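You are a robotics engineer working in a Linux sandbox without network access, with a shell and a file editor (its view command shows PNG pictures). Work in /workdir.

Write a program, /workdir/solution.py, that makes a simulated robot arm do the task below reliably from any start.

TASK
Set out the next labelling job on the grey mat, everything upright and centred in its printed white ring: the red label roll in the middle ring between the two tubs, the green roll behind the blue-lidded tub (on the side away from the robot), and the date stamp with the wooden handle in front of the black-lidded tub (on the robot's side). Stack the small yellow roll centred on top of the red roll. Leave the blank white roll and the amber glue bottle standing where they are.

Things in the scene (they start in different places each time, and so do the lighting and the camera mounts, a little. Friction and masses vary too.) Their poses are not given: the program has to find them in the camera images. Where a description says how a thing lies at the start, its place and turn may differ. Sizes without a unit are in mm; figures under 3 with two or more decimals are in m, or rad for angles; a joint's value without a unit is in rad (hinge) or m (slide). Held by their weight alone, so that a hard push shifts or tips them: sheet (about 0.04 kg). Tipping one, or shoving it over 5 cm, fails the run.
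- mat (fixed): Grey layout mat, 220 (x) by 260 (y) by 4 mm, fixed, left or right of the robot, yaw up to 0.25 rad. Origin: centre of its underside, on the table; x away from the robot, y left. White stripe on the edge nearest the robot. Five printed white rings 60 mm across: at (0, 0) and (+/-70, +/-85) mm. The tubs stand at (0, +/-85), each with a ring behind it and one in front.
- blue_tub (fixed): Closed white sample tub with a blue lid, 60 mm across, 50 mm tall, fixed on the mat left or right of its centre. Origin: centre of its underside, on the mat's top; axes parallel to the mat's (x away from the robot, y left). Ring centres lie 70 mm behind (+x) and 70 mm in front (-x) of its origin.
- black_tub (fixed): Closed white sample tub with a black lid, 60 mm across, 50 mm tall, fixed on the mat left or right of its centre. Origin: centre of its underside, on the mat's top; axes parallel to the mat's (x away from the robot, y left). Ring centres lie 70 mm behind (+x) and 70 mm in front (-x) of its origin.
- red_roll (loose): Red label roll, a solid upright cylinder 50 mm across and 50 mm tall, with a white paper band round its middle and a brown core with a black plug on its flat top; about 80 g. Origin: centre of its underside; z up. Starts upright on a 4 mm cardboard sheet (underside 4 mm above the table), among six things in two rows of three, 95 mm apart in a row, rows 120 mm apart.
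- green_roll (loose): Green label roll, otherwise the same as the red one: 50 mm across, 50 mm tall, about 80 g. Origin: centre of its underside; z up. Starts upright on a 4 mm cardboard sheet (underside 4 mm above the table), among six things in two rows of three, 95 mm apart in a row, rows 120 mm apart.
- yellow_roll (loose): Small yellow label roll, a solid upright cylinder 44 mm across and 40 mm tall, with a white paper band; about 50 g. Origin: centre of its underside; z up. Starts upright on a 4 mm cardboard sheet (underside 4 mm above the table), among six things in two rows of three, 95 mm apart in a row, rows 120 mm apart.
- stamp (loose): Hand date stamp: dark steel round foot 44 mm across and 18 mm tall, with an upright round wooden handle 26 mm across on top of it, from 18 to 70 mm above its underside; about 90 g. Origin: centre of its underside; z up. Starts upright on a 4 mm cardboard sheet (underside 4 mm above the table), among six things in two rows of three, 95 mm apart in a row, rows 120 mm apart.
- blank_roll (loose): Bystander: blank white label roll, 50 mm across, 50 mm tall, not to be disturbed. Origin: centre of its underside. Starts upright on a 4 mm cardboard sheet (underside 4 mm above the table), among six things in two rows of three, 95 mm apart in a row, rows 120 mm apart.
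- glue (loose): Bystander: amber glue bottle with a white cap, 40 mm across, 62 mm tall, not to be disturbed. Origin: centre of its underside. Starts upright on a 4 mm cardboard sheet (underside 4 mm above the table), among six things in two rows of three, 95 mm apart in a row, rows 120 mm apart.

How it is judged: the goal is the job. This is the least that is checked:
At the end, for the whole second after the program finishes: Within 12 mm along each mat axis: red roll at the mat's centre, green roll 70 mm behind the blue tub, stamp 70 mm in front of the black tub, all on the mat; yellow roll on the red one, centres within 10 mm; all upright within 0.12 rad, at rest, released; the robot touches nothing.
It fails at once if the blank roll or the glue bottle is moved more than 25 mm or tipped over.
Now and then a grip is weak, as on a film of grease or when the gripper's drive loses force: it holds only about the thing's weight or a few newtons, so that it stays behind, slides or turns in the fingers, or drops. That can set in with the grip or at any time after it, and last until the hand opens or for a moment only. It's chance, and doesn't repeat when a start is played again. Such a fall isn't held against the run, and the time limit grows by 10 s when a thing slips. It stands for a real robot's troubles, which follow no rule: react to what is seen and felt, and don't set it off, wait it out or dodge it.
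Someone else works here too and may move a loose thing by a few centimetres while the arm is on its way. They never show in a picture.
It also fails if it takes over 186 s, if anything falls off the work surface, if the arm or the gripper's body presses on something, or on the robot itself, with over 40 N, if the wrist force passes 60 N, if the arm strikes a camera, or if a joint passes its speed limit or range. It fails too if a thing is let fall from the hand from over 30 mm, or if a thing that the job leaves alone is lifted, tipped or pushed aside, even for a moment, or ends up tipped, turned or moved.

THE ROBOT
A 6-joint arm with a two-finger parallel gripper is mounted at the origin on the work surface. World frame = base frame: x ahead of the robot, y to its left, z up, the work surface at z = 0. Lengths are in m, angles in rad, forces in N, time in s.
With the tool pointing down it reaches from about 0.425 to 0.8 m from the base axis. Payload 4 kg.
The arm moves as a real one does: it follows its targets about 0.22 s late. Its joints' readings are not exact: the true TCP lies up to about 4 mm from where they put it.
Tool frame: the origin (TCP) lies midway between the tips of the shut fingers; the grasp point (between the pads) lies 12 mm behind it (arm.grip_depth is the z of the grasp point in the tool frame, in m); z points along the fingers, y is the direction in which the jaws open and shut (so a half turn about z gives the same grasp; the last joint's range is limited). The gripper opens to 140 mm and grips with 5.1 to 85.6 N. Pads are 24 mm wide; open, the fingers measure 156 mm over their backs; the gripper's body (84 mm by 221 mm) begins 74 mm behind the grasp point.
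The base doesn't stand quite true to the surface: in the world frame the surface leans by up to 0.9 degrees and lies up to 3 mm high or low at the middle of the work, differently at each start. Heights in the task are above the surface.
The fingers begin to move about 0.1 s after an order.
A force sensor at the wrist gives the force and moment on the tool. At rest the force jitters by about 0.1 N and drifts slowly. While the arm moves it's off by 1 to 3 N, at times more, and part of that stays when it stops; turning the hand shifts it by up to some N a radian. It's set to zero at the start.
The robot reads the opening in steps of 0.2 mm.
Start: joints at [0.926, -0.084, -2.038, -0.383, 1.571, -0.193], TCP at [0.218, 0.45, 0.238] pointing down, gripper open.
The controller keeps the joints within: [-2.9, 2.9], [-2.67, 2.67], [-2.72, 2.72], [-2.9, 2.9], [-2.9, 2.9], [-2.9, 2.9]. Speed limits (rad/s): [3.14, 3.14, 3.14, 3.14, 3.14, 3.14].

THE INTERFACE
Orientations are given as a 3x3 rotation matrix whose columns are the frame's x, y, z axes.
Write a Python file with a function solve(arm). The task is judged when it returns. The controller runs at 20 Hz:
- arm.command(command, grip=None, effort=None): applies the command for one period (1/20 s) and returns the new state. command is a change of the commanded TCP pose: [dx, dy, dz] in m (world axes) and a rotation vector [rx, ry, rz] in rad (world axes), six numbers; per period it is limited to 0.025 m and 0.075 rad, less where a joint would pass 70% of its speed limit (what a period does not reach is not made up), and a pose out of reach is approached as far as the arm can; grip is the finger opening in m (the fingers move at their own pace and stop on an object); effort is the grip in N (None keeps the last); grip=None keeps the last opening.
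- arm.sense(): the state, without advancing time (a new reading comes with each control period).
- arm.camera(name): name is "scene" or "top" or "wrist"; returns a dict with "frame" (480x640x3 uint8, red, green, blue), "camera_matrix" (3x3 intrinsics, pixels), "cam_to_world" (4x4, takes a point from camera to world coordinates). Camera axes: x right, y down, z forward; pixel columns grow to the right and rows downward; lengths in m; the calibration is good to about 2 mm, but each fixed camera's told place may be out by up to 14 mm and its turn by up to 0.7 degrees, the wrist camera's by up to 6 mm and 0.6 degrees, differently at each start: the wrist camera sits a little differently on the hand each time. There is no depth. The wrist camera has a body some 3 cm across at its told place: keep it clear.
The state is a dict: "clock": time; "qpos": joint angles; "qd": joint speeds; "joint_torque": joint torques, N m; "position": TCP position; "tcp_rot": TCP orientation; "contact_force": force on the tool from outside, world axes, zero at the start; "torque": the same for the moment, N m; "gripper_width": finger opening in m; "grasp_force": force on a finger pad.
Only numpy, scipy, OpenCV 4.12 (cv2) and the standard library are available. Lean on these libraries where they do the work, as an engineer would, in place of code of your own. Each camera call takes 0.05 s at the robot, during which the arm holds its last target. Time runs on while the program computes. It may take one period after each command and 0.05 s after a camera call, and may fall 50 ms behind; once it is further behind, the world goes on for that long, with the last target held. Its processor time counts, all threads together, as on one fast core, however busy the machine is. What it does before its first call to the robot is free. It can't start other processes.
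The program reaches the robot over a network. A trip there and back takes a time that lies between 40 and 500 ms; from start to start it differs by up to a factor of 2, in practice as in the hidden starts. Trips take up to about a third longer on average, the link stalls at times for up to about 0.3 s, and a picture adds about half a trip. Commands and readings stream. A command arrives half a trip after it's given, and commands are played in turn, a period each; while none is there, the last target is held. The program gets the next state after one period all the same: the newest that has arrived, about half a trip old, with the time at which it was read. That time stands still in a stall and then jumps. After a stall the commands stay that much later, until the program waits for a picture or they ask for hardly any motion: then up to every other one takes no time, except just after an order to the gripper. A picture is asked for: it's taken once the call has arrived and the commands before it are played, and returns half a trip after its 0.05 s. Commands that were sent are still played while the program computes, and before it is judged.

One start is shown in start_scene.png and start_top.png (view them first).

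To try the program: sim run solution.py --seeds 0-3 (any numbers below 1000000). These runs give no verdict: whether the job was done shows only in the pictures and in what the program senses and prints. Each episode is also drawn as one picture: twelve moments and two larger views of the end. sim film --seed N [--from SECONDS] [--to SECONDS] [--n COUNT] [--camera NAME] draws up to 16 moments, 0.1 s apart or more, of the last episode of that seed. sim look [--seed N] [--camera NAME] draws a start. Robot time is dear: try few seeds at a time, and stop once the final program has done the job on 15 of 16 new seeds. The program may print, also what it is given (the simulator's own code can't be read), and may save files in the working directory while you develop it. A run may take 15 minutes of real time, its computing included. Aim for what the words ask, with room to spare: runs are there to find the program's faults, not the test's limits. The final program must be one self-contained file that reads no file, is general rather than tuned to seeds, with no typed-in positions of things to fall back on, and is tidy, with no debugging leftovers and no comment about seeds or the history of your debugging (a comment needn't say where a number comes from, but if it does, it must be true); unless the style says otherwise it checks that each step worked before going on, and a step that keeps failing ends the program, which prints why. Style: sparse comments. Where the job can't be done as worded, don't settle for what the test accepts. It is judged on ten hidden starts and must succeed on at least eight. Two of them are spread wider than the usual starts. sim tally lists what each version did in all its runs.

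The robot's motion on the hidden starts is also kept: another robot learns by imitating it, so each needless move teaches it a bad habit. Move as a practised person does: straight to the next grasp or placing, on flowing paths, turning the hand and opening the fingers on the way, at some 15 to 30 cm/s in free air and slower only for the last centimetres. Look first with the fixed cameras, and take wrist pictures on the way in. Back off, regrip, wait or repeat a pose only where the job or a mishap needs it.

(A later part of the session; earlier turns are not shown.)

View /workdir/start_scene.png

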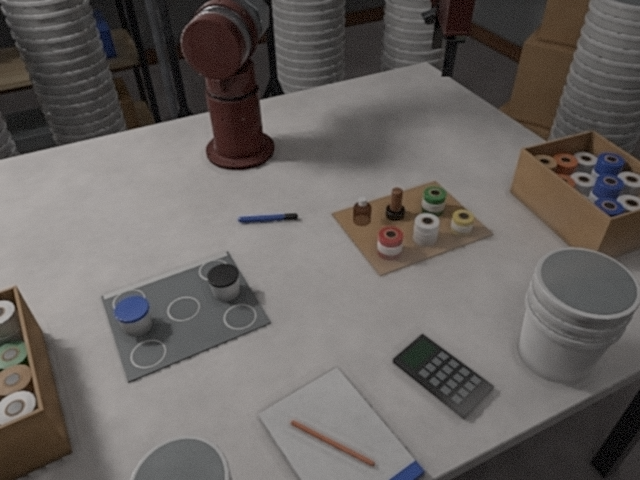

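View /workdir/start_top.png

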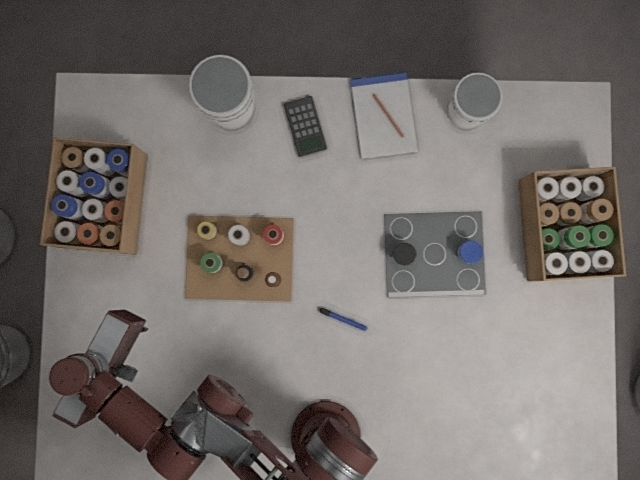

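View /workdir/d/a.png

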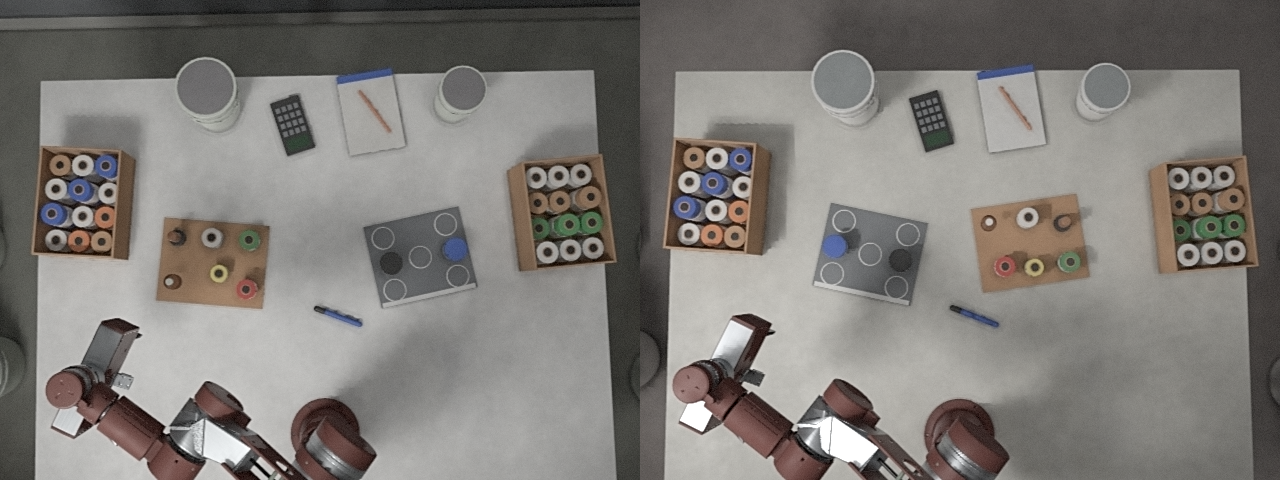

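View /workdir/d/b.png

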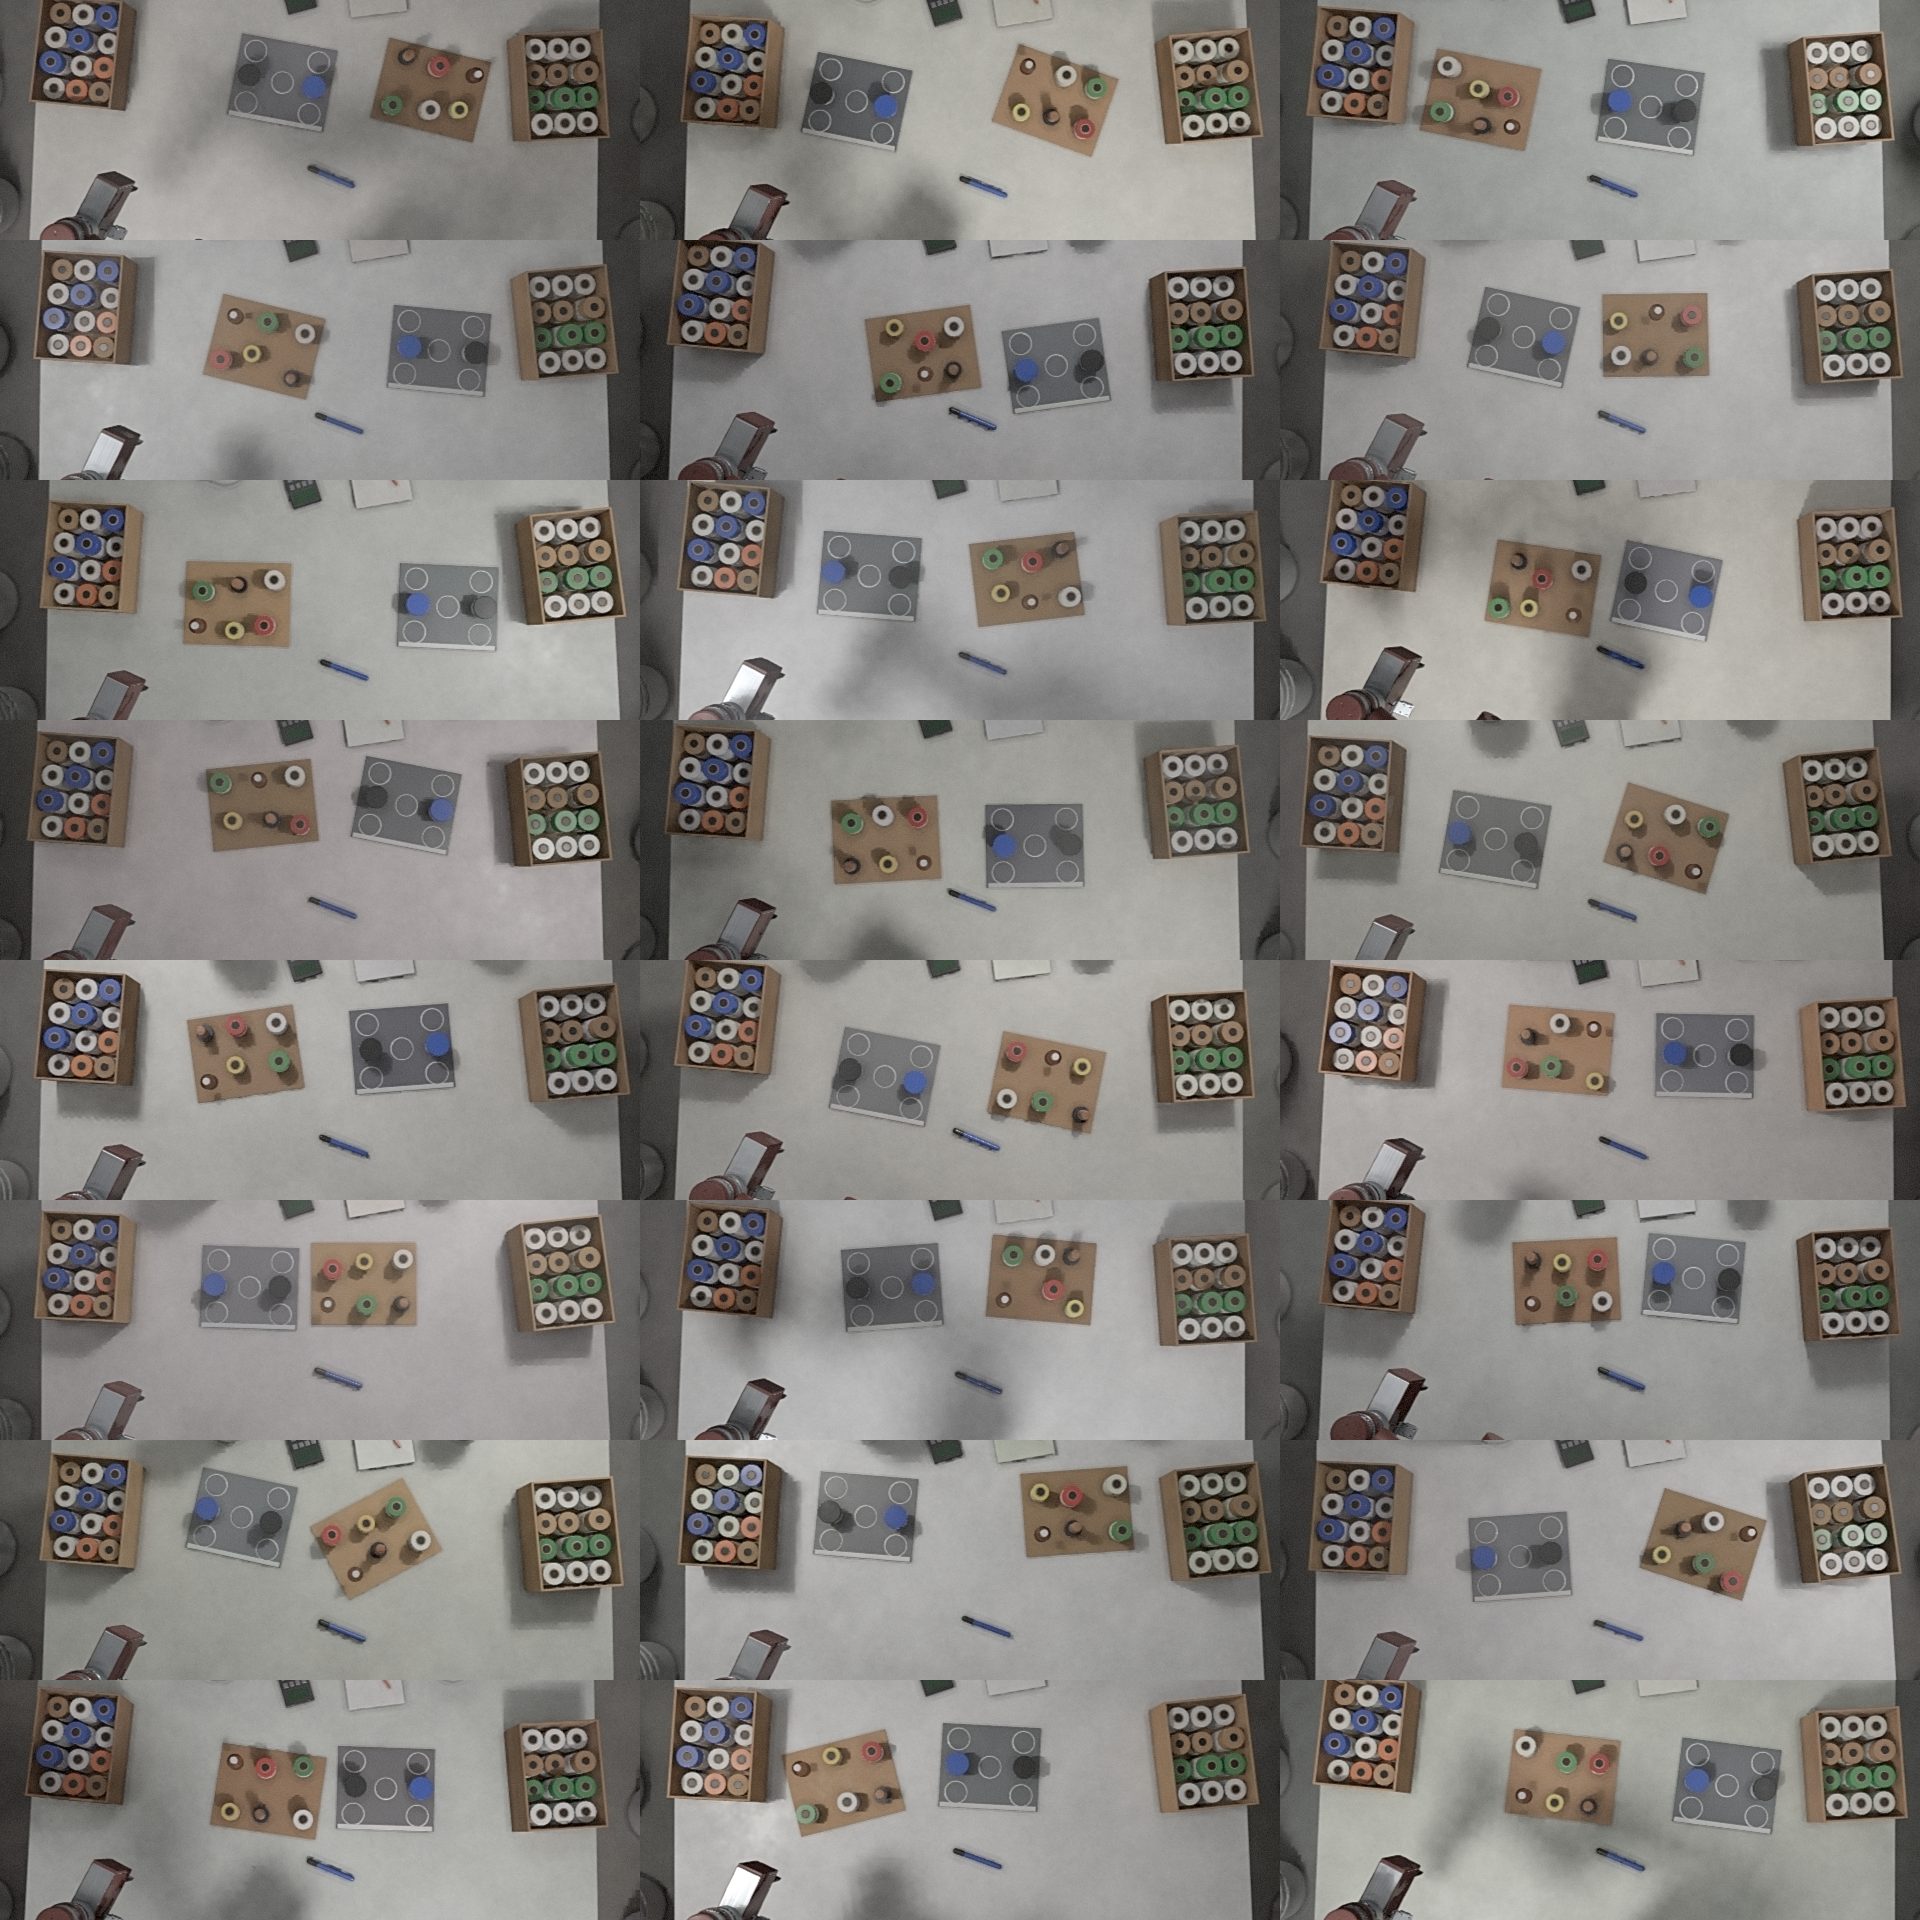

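```bash
cd /workdir; cat > ex.py <<'E'
import numpy as np, pickle
from scipy.spatial.transform import Rotation as Ro
def down(y): return np.array([[np.cos(y),np.sin(y),0],[np.sin(y),-np.cos(y),0],[0,0,-1.]])
def bp(c,u,v,z):
    T=c['cam_to_world'];d=T[:3,:3]@np.linalg.solve(c['camera_matrix'],[u,v,1]);return T[:3,3]+d*(z-T[2,3])/d[2]
def solve(arm):
    s=arm.sense();P=s['position'].copy();R=s['tcp_rot'].copy();log=[];pics=[]
    def go(p,y,g=None,hold=0):
        nonlocal P,R
        rv=Ro.from_matrix(down(y)@R.T).as_rotvec();d=np.array(p)-P
        n=int(max(np.linalg.norm(d)/.2,np.linalg.norm(rv)/.7,.5)*20)
        t=np.linspace(0,1,n+1);u=np.diff(3*t*t-2*t**3)
        for k in list(u)+[0]*hold:
            P=P+d*k;s=arm.command(np.r_[d*k,rv*k],grip=g);log.append((P.copy(),s))
        R=down(y)
    def pic(n='wrist'):
        c=arm.camera(n);pics.append((n,c,arm.sense(),P.copy(),len(log)))
    pic('top');top=pics[0][1];pic()
    red=bp(top,247,289,.054);st=bp(top,177,236,.04);mat=bp(top,420,257,0);ye=bp(top,219,273,.044)
    print(red,st,mat)
    go([*red[:2],.15],0.3,.09);pic();go(P,.3,hold=10);pic()
    go([*red[:2],.09],0.3,.09,hold=10);pic();pic('scene')
    go([*st[:2],.11],1.2,.06,hold=10);pic()
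    go([*st[:2],.11],-.5,.026,hold=15);pic()
    go([*ye[:2],.11],-.5,.05,hold=10);pic()
    go([.39,0,.11],0,.0,hold=10);pic();pic('scene')
    go([*mat[:2],.13],0.2,.05,hold=10);pic();pic('scene');pic('top')
    go([mat[0]-.07,mat[1]+.085,.09],0.2,.14,hold=10);pic();pic('scene')
    pickle.dump((log,pics),open('d/ex0.pkl','wb'))
E
sim run ex.py --seeds 0; python3 -c "
import cv2,numpy as np,pickle
np.set_printoptions(precision=4,suppress=True,linewidth=200)
log,pics=pickle.load(open('d/ex0.pkl','rb'))
w=[c['frame'][...,::-1] for n,c,*_ in pics if n=='wrist'][1:]
cv2.imwrite('d/a.png',np.vstack([np.hstack(w[i:i+3]) for i in (0,3,6)]))
w=[c['frame'][...,::-1] for n,c,*_ in pics if n=='scene']
cv2.imwrite('d/b.png',cv2.resize(np.vstack([np.hstack(w[i:i+2]) for i in (0,2)]),None,fx=1.5,fy=1.5))
for n,c,s,P,i in pics: print(n,i,s['clock'],P,s['position']-P,s['tcp_rot'][:,2],s['qpos'],s['gripper_width'],s['contact_force'],c['cam_to_world'][:3,3])
for P,s in log[:60]: print(s['clock'],P,s['position'],s['gripper_width'],s['contact_force'])
"
```

View /workdir/d/a.png

View /workdir/d/b.png

```text
seed 0: ran (26.66 s)
  peaks (forces smoothed over 0.04 s; joint_speed as a share of its limit): {'wrist_N': 1.58, 'joint_speed': 0.41}
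  printed:
    [0.37902857 0.1824571  0.054     ] [0.51616171 0.36259529 0.04      ] [ 0.45551237 -0.26291173  0.        ]
seed 0 drawn, picture: /workdir/pics/film_3_0.png
1 run
top 0 0.4667 [0.2154 0.446  0.2326] [ 0. -0. -0.] [-0.0084 -0.0112 -0.9999] [ 0.9265 -0.0838 -2.0472 -0.3786  1.5708 -0.1925] 0.14043 [-0.1484 -0.2676  0.0065] [ 0.4051 -0.0111  1.5636]
wrist 0 1.1667 [0.2154 0.446  0.2326] [ 0. -0. -0.] [-0.0084 -0.0112 -0.9999] [ 0.9265 -0.0838 -2.0472 -0.3786  1.5708 -0.1925] 0.14043 [ 0.0101 -0.1377 -0.1256] [0.2456 0.5054 0.412 ]
wrist 32 3.3417 [0.379  0.1825 0.15  ] [0.0001 0.008  0.0076] [ 0.0142  0.001  -0.9999] [ 0.2395 -0.1938 -2.4429 -0.6923  1.5684 -0.074 ] 0.09002399999999999 [ 1.0333 -1.3377 -0.5054] [0.4305 0.2224 0.3423]
wrist 52 4.9833 [0.379  0.1825 0.15  ] [0.0029 0.0038 0.0058] [ 0.0139  0.0014 -0.9999] [ 0.2277 -0.186  -2.4441 -0.7012  1.5691 -0.0722] 0.09002399999999999 [ 0.6072 -0.1845 -0.2804] [0.4409 0.2042 0.337 ]
wrist 72 6.8417 [0.379  0.1825 0.09  ] [0.003  0.0038 0.006 ] [ 0.0142  0.0016 -0.9999] [ 0.2276  0.0471 -2.5252 -1.0158  1.5692 -0.0722] 0.09002399999999999 [ 0.6325 -0.2131 -0.0192] [0.4411 0.2041 0.2778]
scene 72 7.4083 [0.379  0.1825 0.09  ] [0.0029 0.0037 0.0059] [ 0.0139  0.0015 -0.9999] [ 0.2276  0.0474 -2.5253 -1.0159  1.5691 -0.0722] 0.09002399999999999 [ 0.5461 -0.2129  0.0356] [ 1.1971 -0.3489  0.7796]
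wrist 107 9.8417 [0.5162 0.3626 0.11  ] [0.0028 0.0036 0.0057] [ 0.0073  0.0117 -0.9999] [ 0.4604  0.5244 -1.7449 -0.7102  1.578  -0.7393] 0.060078 [-0.1707 -0.3162  0.0659] [0.5414 0.4232 0.2964]
wrist 170 13.6083 [0.5162 0.3626 0.11  ] [0.0029 0.0038 0.0059] [ 0.0107 -0.0089 -0.9999] [ 0.4689  0.5276 -1.7332 -0.6955  1.558   0.9688] 0.02604 [ 0.9436 -1.6188  0.0856] [0.573  0.3366 0.297 ]
wrist 194 15.425 [0.4203 0.2547 0.11  ] [0.0032 0.0041 0.0059] [ 0.0109 -0.009  -0.9999] [ 0.3611  0.1752 -2.2576 -0.8689  1.5585  0.8609] 0.050033999999999995 [ 1.1466 -1.5676 -0.0345] [0.4782 0.23   0.2977]
wrist 229 17.8667 [ 0.39 -0.    0.11] [0.003  0.004  0.0061] [ 0.0145 -0.0029 -0.9999] [-0.2362 -0.1611 -2.6051 -0.888   1.5714 -0.2364] 0.000372 [ 0.615  -0.6399 -0.3727] [0.4546 0.004  0.2975]
scene 229 18.625 [ 0.39 -0.    0.11] [0.0029 0.0038 0.0059] [ 0.0138 -0.0027 -0.9999] [-0.2367 -0.1605 -2.6052 -0.8879  1.5714 -0.2366] 0.000372 [ 0.8017 -0.8609 -0.2652] [ 1.1971 -0.3489  0.7796]
wrist 266 21.1833 [ 0.4555 -0.2629  0.13  ] [0.0029 0.004  0.0058] [ 0.0139  0.0002 -0.9999] [-0.7014  0.1983 -2.1392 -0.7772  1.5799 -0.9016] 0.050033999999999995 [ 0.6446 -0.3209  0.0624] [ 0.5188 -0.2465  0.3168]
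scene 266 21.9083 [ 0.4555 -0.2629  0.13  ] [0.0029 0.0038 0.0058] [ 0.014   0.0001 -0.9999] [-0.7018  0.1985 -2.1389 -0.7772  1.5799 -0.9017] 0.050033999999999995 [ 0.7327 -0.1916  0.0601] [ 1.1971 -0.3489  0.7796]
top 266 22.5583 [ 0.4555 -0.2629  0.13  ] [0.0029 0.0038 0.0058] [ 0.014   0.0001 -0.9999] [-0.7017  0.1985 -2.1389 -0.7772  1.5799 -0.9017] 0.050033999999999995 [ 0.781  -0.2505  0.0252] [ 0.4051 -0.0111  1.5636]
wrist 287 24.4833 [ 0.3855 -0.1779  0.09  ] [0.0029 0.0037 0.0059] [ 0.0141  0.     -0.9999] [-0.6535  0.0471 -2.5218 -1.0093  1.5793 -0.8534] 0.140058 [ 1.0964 -0.8144 -0.1038] [ 0.4494 -0.1629  0.2775]
scene 287 25.15 [ 0.3855 -0.1779  0.09  ] [0.0029 0.0038 0.0058] [ 0.014   0.     -0.9999] [-0.6535  0.047  -2.522  -1.0093  1.5793 -0.8534] 0.140058 [ 0.987  -0.6949  0.0094] [ 1.1971 -0.3489  0.7796]
1.2167 [0.2159 0.4453 0.2324] [0.2154 0.446  0.2326] 0.14043 [ 0.0573 -0.1492 -0.0921]
1.2583 [0.2172 0.4431 0.2317] [0.2154 0.446  0.2326] 0.14043 [ 0.0636 -0.2075 -0.0452]
1.2833 [0.2195 0.4395 0.2306] [0.2154 0.446  0.2326] 0.14043 [ 0.0886 -0.2512 -0.0483]
1.3333 [0.2224 0.4347 0.2291] [0.2154 0.446  0.2326] 0.14043 [ 0.0016 -0.1533 -0.0403]
1.3833 [0.2261 0.4288 0.2272] [0.2154 0.446  0.2326] 0.14043 [ 0.0073 -0.2048 -0.0551]
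1.4833 [0.2305 0.4217 0.225 ] [0.2154 0.446  0.2326] 0.14043 [-0.0181 -0.2007 -0.0309]
1.5333 [0.2355 0.4137 0.2225] [0.2154 0.446  0.2326] 0.14043 [ 0.0521 -0.1357 -0.0303]
1.575 [0.241  0.4049 0.2197] [0.2154 0.446  0.2326] 0.14043 [ 0.1081 -0.1414 -0.0158]
1.625 [0.247  0.3952 0.2167] [0.2154 0.446  0.2326] 0.14043 [ 0.0494 -0.1927  0.0486]
1.675 [0.2534 0.3849 0.2135] [0.2154 0.446  0.2326] 0.14043 [-0.0037 -0.1541 -0.0847]
1.725 [0.2601 0.374  0.2101] [0.2154 0.446  0.2328] 0.136896 [-0.2395  0.2482 -0.493 ]
1.7333 [0.2672 0.3626 0.2065] [0.2155 0.446  0.2328] 0.135594 [-0.1638  0.2582 -0.5199]
1.7667 [0.2745 0.3509 0.2028] [0.2159 0.4459 0.2332] 0.129828 [-0.5386  1.0283 -1.0074]
1.8167 [0.282  0.3388 0.199 ] [0.2174 0.4454 0.234 ] 0.119784 [-0.3424  0.7602 -0.3992]
1.8667 [0.2896 0.3266 0.1952] [0.2194 0.4439 0.2345] 0.108996 [-0.181   0.9439  0.2272]
1.8917 [0.2972 0.3143 0.1913] [0.2205 0.4426 0.2344] 0.103602 [0.3532 1.099  0.4486]
1.9417 [0.3049 0.3019 0.1875] [0.2232 0.4392 0.2338] 0.09486 [ 0.5045  0.8786 -0.0394]
1.9917 [0.3125 0.2897 0.1836] [0.2265 0.4345 0.2326] 0.091698 [-0.2643  1.1242  0.1159]
2.0417 [0.32   0.2776 0.1798] [0.2304 0.4287 0.231 ] 0.090582 [ 0.5568  1.1104 -0.2596]
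2.1833 [0.3273 0.2659 0.1761] [0.2444 0.4072 0.2247] 0.09002399999999999 [-1.3194  0.8147 -0.4085]
2.2167 [0.3343 0.2545 0.1726] [0.2483 0.4012 0.2228] 0.09002399999999999 [-1.5251 -0.4513  0.2899]
2.2667 [0.3411 0.2436 0.1692] [0.2544 0.3915 0.2198] 0.09002399999999999 [-0.4078  1.2695  0.8518]
2.3167 [0.3475 0.2333 0.1659] [0.261  0.3813 0.2167] 0.09002399999999999 [-0.6979  1.902   1.8189]
2.375 [0.3535 0.2236 0.1629] [0.269  0.3687 0.2128] 0.09002399999999999 [-1.1867  0.049   0.0863]
2.425 [0.359  0.2148 0.1601] [0.2761 0.3575 0.2093] 0.09002399999999999 [ 0.1614  0.4272 -1.0415]
2.475 [0.3639 0.2068 0.1576] [0.2835 0.3459 0.2057] 0.09002399999999999 [-0.6148  0.7585 -0.1762]
2.5167 [0.3683 0.1998 0.1554] [0.2897 0.336  0.2027] 0.09002399999999999 [-0.723  -0.3222 -0.5011]
2.5417 [0.372  0.1938 0.1536] [0.2934 0.3301 0.2008] 0.09002399999999999 [-1.6606 -0.1631  0.2012]
2.5917 [0.375 0.189 0.152] [0.301  0.3181 0.1971] 0.09002399999999999 [-0.8821 -0.3157  0.0623]
2.6417 [0.3772 0.1854 0.1509] [0.3085 0.3061 0.1933] 0.09002399999999999 [ 0.4847 -0.2025 -0.2645]
2.675 [0.3786 0.1832 0.1502] [0.3134 0.2982 0.1908] 0.09002399999999999 [ 0.9763  0.262  -0.6395]
2.7167 [0.379  0.1825 0.15  ] [0.3195 0.2884 0.1877] 0.09002399999999999 [ 1.0335  1.703  -1.6737]
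3.3917 [0.379  0.1825 0.15  ] [0.3801 0.189  0.1571] 0.09002399999999999 [ 0.5099 -0.8605  0.0322]
3.4417 [0.379  0.1825 0.15  ] [0.3807 0.1881 0.1568] 0.09002399999999999 [ 0.5072 -0.6045  0.052 ]
3.4917 [0.379  0.1825 0.15  ] [0.3811 0.1876 0.1566] 0.09002399999999999 [ 0.4439 -0.0112 -0.1032]
3.5417 [0.379  0.1825 0.15  ] [0.3813 0.1872 0.1564] 0.09002399999999999 [ 0.6088 -0.1965 -0.4287]
3.5917 [0.379  0.1825 0.15  ] [0.3815 0.187  0.1563] 0.09002399999999999 [ 0.4668 -0.015  -0.2009]
3.6833 [0.379  0.1825 0.15  ] [0.3817 0.1868 0.1561] 0.09002399999999999 [ 0.5776 -0.2737 -0.2271]
3.7333 [0.379  0.1825 0.15  ] [0.3817 0.1867 0.156 ] 0.09002399999999999 [ 0.6469 -0.2573 -0.4208]
3.8167 [0.379  0.1825 0.15  ] [0.3818 0.1865 0.156 ] 0.09002399999999999 [ 0.803  -0.3597 -0.2632]
3.8667 [0.379  0.1825 0.15  ] [0.3818 0.1865 0.1559] 0.09002399999999999 [ 0.6256 -0.4247 -0.3242]
3.9167 [0.379  0.1825 0.15  ] [0.3818 0.1864 0.1559] 0.09002399999999999 [ 0.6204 -0.3499 -0.4013]
3.9667 [0.379  0.1825 0.15  ] [0.3819 0.1864 0.1559] 0.09002399999999999 [ 0.5208 -0.3591 -0.2962]
4.0167 [0.379  0.1825 0.15  ] [0.3819 0.1863 0.1559] 0.09002399999999999 [ 0.4233 -0.1703 -0.1702]
4.0667 [0.379  0.1825 0.15  ] [0.3819 0.1863 0.1559] 0.09002399999999999 [ 0.5112 -0.1929  0.0225]
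4.0917 [0.379  0.1825 0.15  ] [0.3819 0.1863 0.1559] 0.09002399999999999 [ 0.5541 -0.1581 -0.178 ]
4.0917 [0.379  0.1825 0.15  ] [0.3819 0.1863 0.1559] 0.09002399999999999 [ 0.5541 -0.1581 -0.178 ]
4.1417 [0.379  0.1825 0.15  ] [0.3819 0.1863 0.1559] 0.09002399999999999 [ 0.4953 -0.3666 -0.2304]
4.1917 [0.379  0.1825 0.15  ] [0.3819 0.1863 0.1559] 0.09002399999999999 [ 0.5289 -0.2553 -0.1895]
4.2417 [0.379  0.1825 0.15  ] [0.3819 0.1863 0.1559] 0.09002399999999999 [ 0.603  -0.2202 -0.0416]
4.3333 [0.379  0.1825 0.15  ] [0.3819 0.1863 0.1558] 0.09002399999999999 [ 0.5987 -0.2099 -0.194 ]
4.3833 [0.379  0.1825 0.15  ] [0.3819 0.1863 0.1559] 0.09002399999999999 [ 0.5975 -0.2862 -0.2346]
5.0333 [0.379  0.1825 0.1483] [0.3819 0.1862 0.1558] 0.09002399999999999 [ 0.5782 -0.2523 -0.2288]
5.15 [0.379  0.1825 0.1438] [0.3819 0.1862 0.1558] 0.09002399999999999 [ 0.546  -0.234  -0.2414]
5.2 [0.379  0.1825 0.137 ] [0.3819 0.1862 0.1558] 0.09002399999999999 [ 0.5395 -0.2434 -0.301 ]
5.2 [0.379  0.1825 0.1289] [0.3819 0.1862 0.1558] 0.09002399999999999 [ 0.5395 -0.2434 -0.301 ]
5.2417 [0.379  0.1825 0.12  ] [0.3819 0.1862 0.1558] 0.09002399999999999 [ 0.5491 -0.274  -0.1813]
5.2917 [0.379  0.1825 0.1111] [0.3819 0.1862 0.1558] 0.09002399999999999 [ 0.5601 -0.2678 -0.1226]
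5.3417 [0.379  0.1825 0.103 ] [0.3819 0.1862 0.1558] 0.09002399999999999 [ 0.6437 -0.2987 -0.1365]
5.4167 [0.379  0.1825 0.0962] [0.3819 0.1862 0.1558] 0.09002399999999999 [ 0.6085 -0.2192 -0.2393]
```

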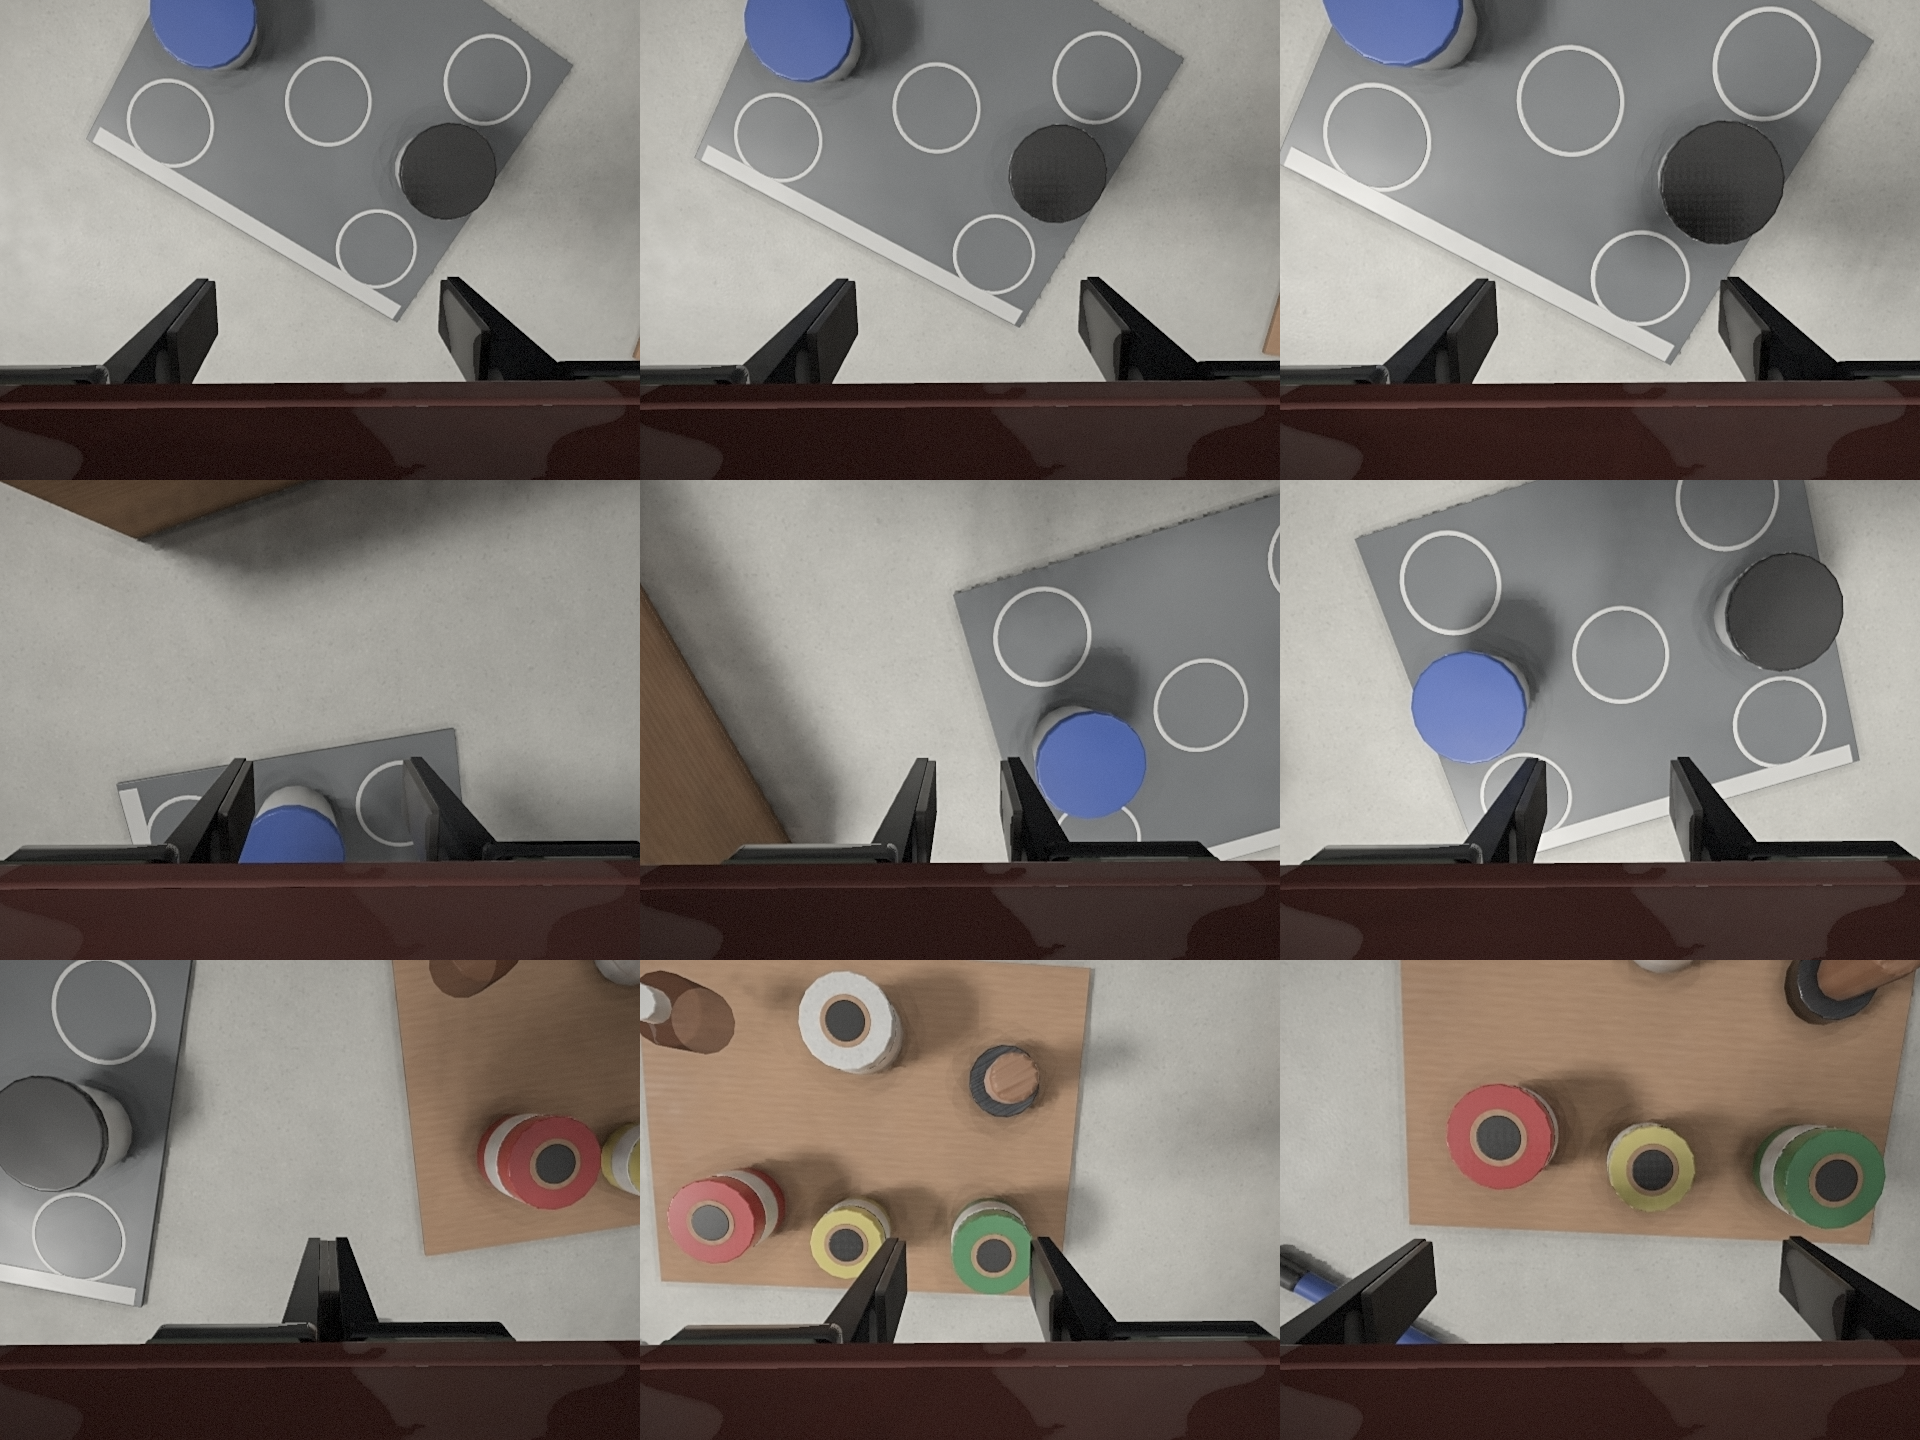

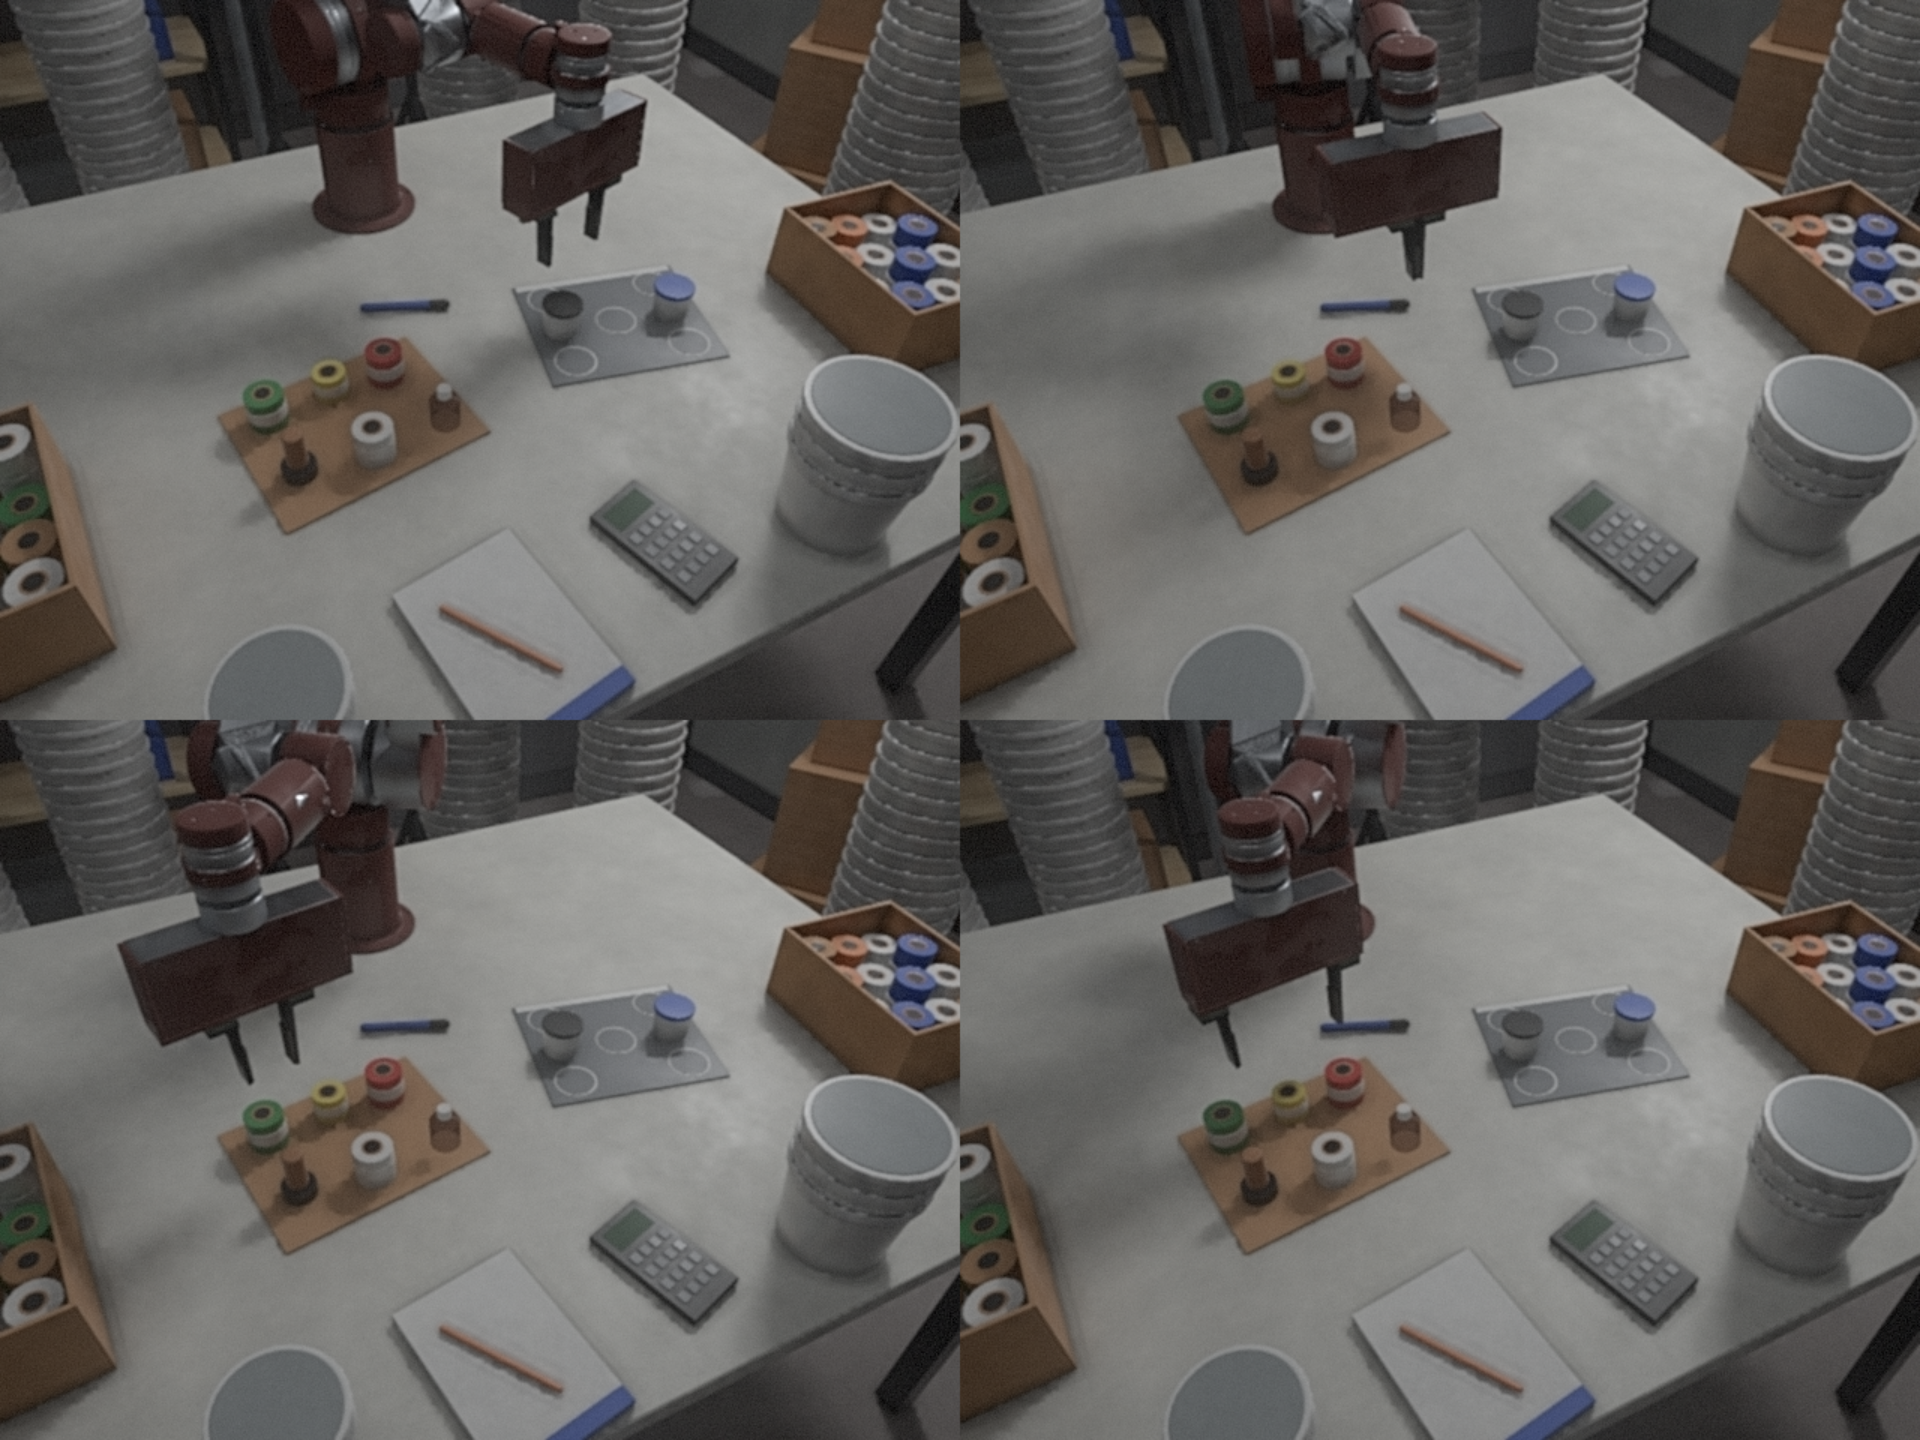

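```bash
cd /workdir; cat > m.py <<'E'
import cv2,numpy as np,pickle,glob
np.set_printoptions(precision=4,suppress=True,linewidth=200)
log,pics=pickle.load(open('d/ex0.pkl','rb'))
W=[(c,s) for n,c,s,*_ in pics if n=='wrist']
caps=[pickle.load(open(f,'rb')) for f in sorted(glob.glob('d/cap*'))]
t=[]
for c,s in [W[0],(caps[0]['wrist'],caps[0]['s']),W[3],W[7]]:
    T=np.eye(4);T[:3,:3]=s['tcp_rot'];T[:3,3]=s['position'];M=np.linalg.inv(np.linalg.inv(T)@c['cam_to_world'])
    row=[]
    for sg in(-1,1):
        def pr(p):
            q=c['camera_matrix']@(M[:3,:3]@p+M[:3,3]);return q[:2]/q[2]
        u,v=pr([.012,sg*s['gripper_width']/2,0]);print(u,v,pr([-.012,sg*s['gripper_width']/2,0]))
        u0,v0=int(u)-40,int(v)-25
        im=cv2.resize(cv2.convertScaleAbs(c['frame'][v0:v0+80,u0:u0+80,::-1],alpha=1.5),None,fx=6,fy=6,interpolation=cv2.INTER_NEAREST)
        for x in (.012,-.012):
            a=pr([x,sg*s['gripper_width']/2,0]);cv2.circle(im,(int((a[0]-u0+.5)*6),int((a[1]-v0+.5)*6)),4,(0,0,255),-1)
        row.append(im)
    t.append(np.hstack(row))
cv2.imwrite('d/a.png',np.vstack([np.hstack(t[:2]),np.hstack(t[2:])]))
top=pics[0][1];sc=[c for n,c,*_ in pics if n=='scene'][1]
def tri(a,b):
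    Ps=[c['camera_matrix']@np.linalg.inv(c['cam_to_world'])[:3] for c in (top,sc)]
    X=cv2.triangulatePoints(Ps[0],Ps[1],np.array(a,float),np.array(b,float));return (X[:3]/X[3]).ravel()
cv2.imwrite('d/b.png',cv2.resize(np.hstack([top['frame'][...,::-1],sc['frame'][...,::-1]]),None,fx=1.5,fy=1.5))
print('box L near inner rim',tri([113,252],[(1742-960)/1.5,210/1.5]),'base',tri([127,254],[(1729-960)/1.5,270/1.5]))
print('bucket top',tri([203,80],[(1838-960)/1.5,418/1.5]))
print('box R far inner rim',tri([524,161],[(1026-960)/1.5,560/1.5]))
print('mat centre',tri([230,253],[(1576-960)/1.5,320/1.5]))
E
python3 m.py
```

View /workdir/d/a.png

View /workdir/d/b.png

```text
151.2026429907422 265.11731925492876 [156.0117 321.1089]
501.2959263679007 265.3217888073888 [496.5288 321.3474]
151.2084265961486 265.1534899856829 [156.0151 321.128 ]
501.1796662634642 265.34596712083516 [496.4208 321.3535]
214.32030881407078 265.440358196606 [217.3859 321.2612]
437.9969053985664 265.56817117532404 [434.9796 321.4094]
326.5971780479742 265.4884377235142 [326.655  321.4482]
327.52368806328883 265.4882592220887 [327.5562 321.4481]
box L near inner rim [0.4732 0.4871 0.1555] base [0.4745 0.4917 0.0474]
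bucket top [0.8679 0.2629 0.1923]
box R far inner rim [ 0.6724 -0.4918  0.1655]
mat centre [0.4698 0.2256 0.0375]
```

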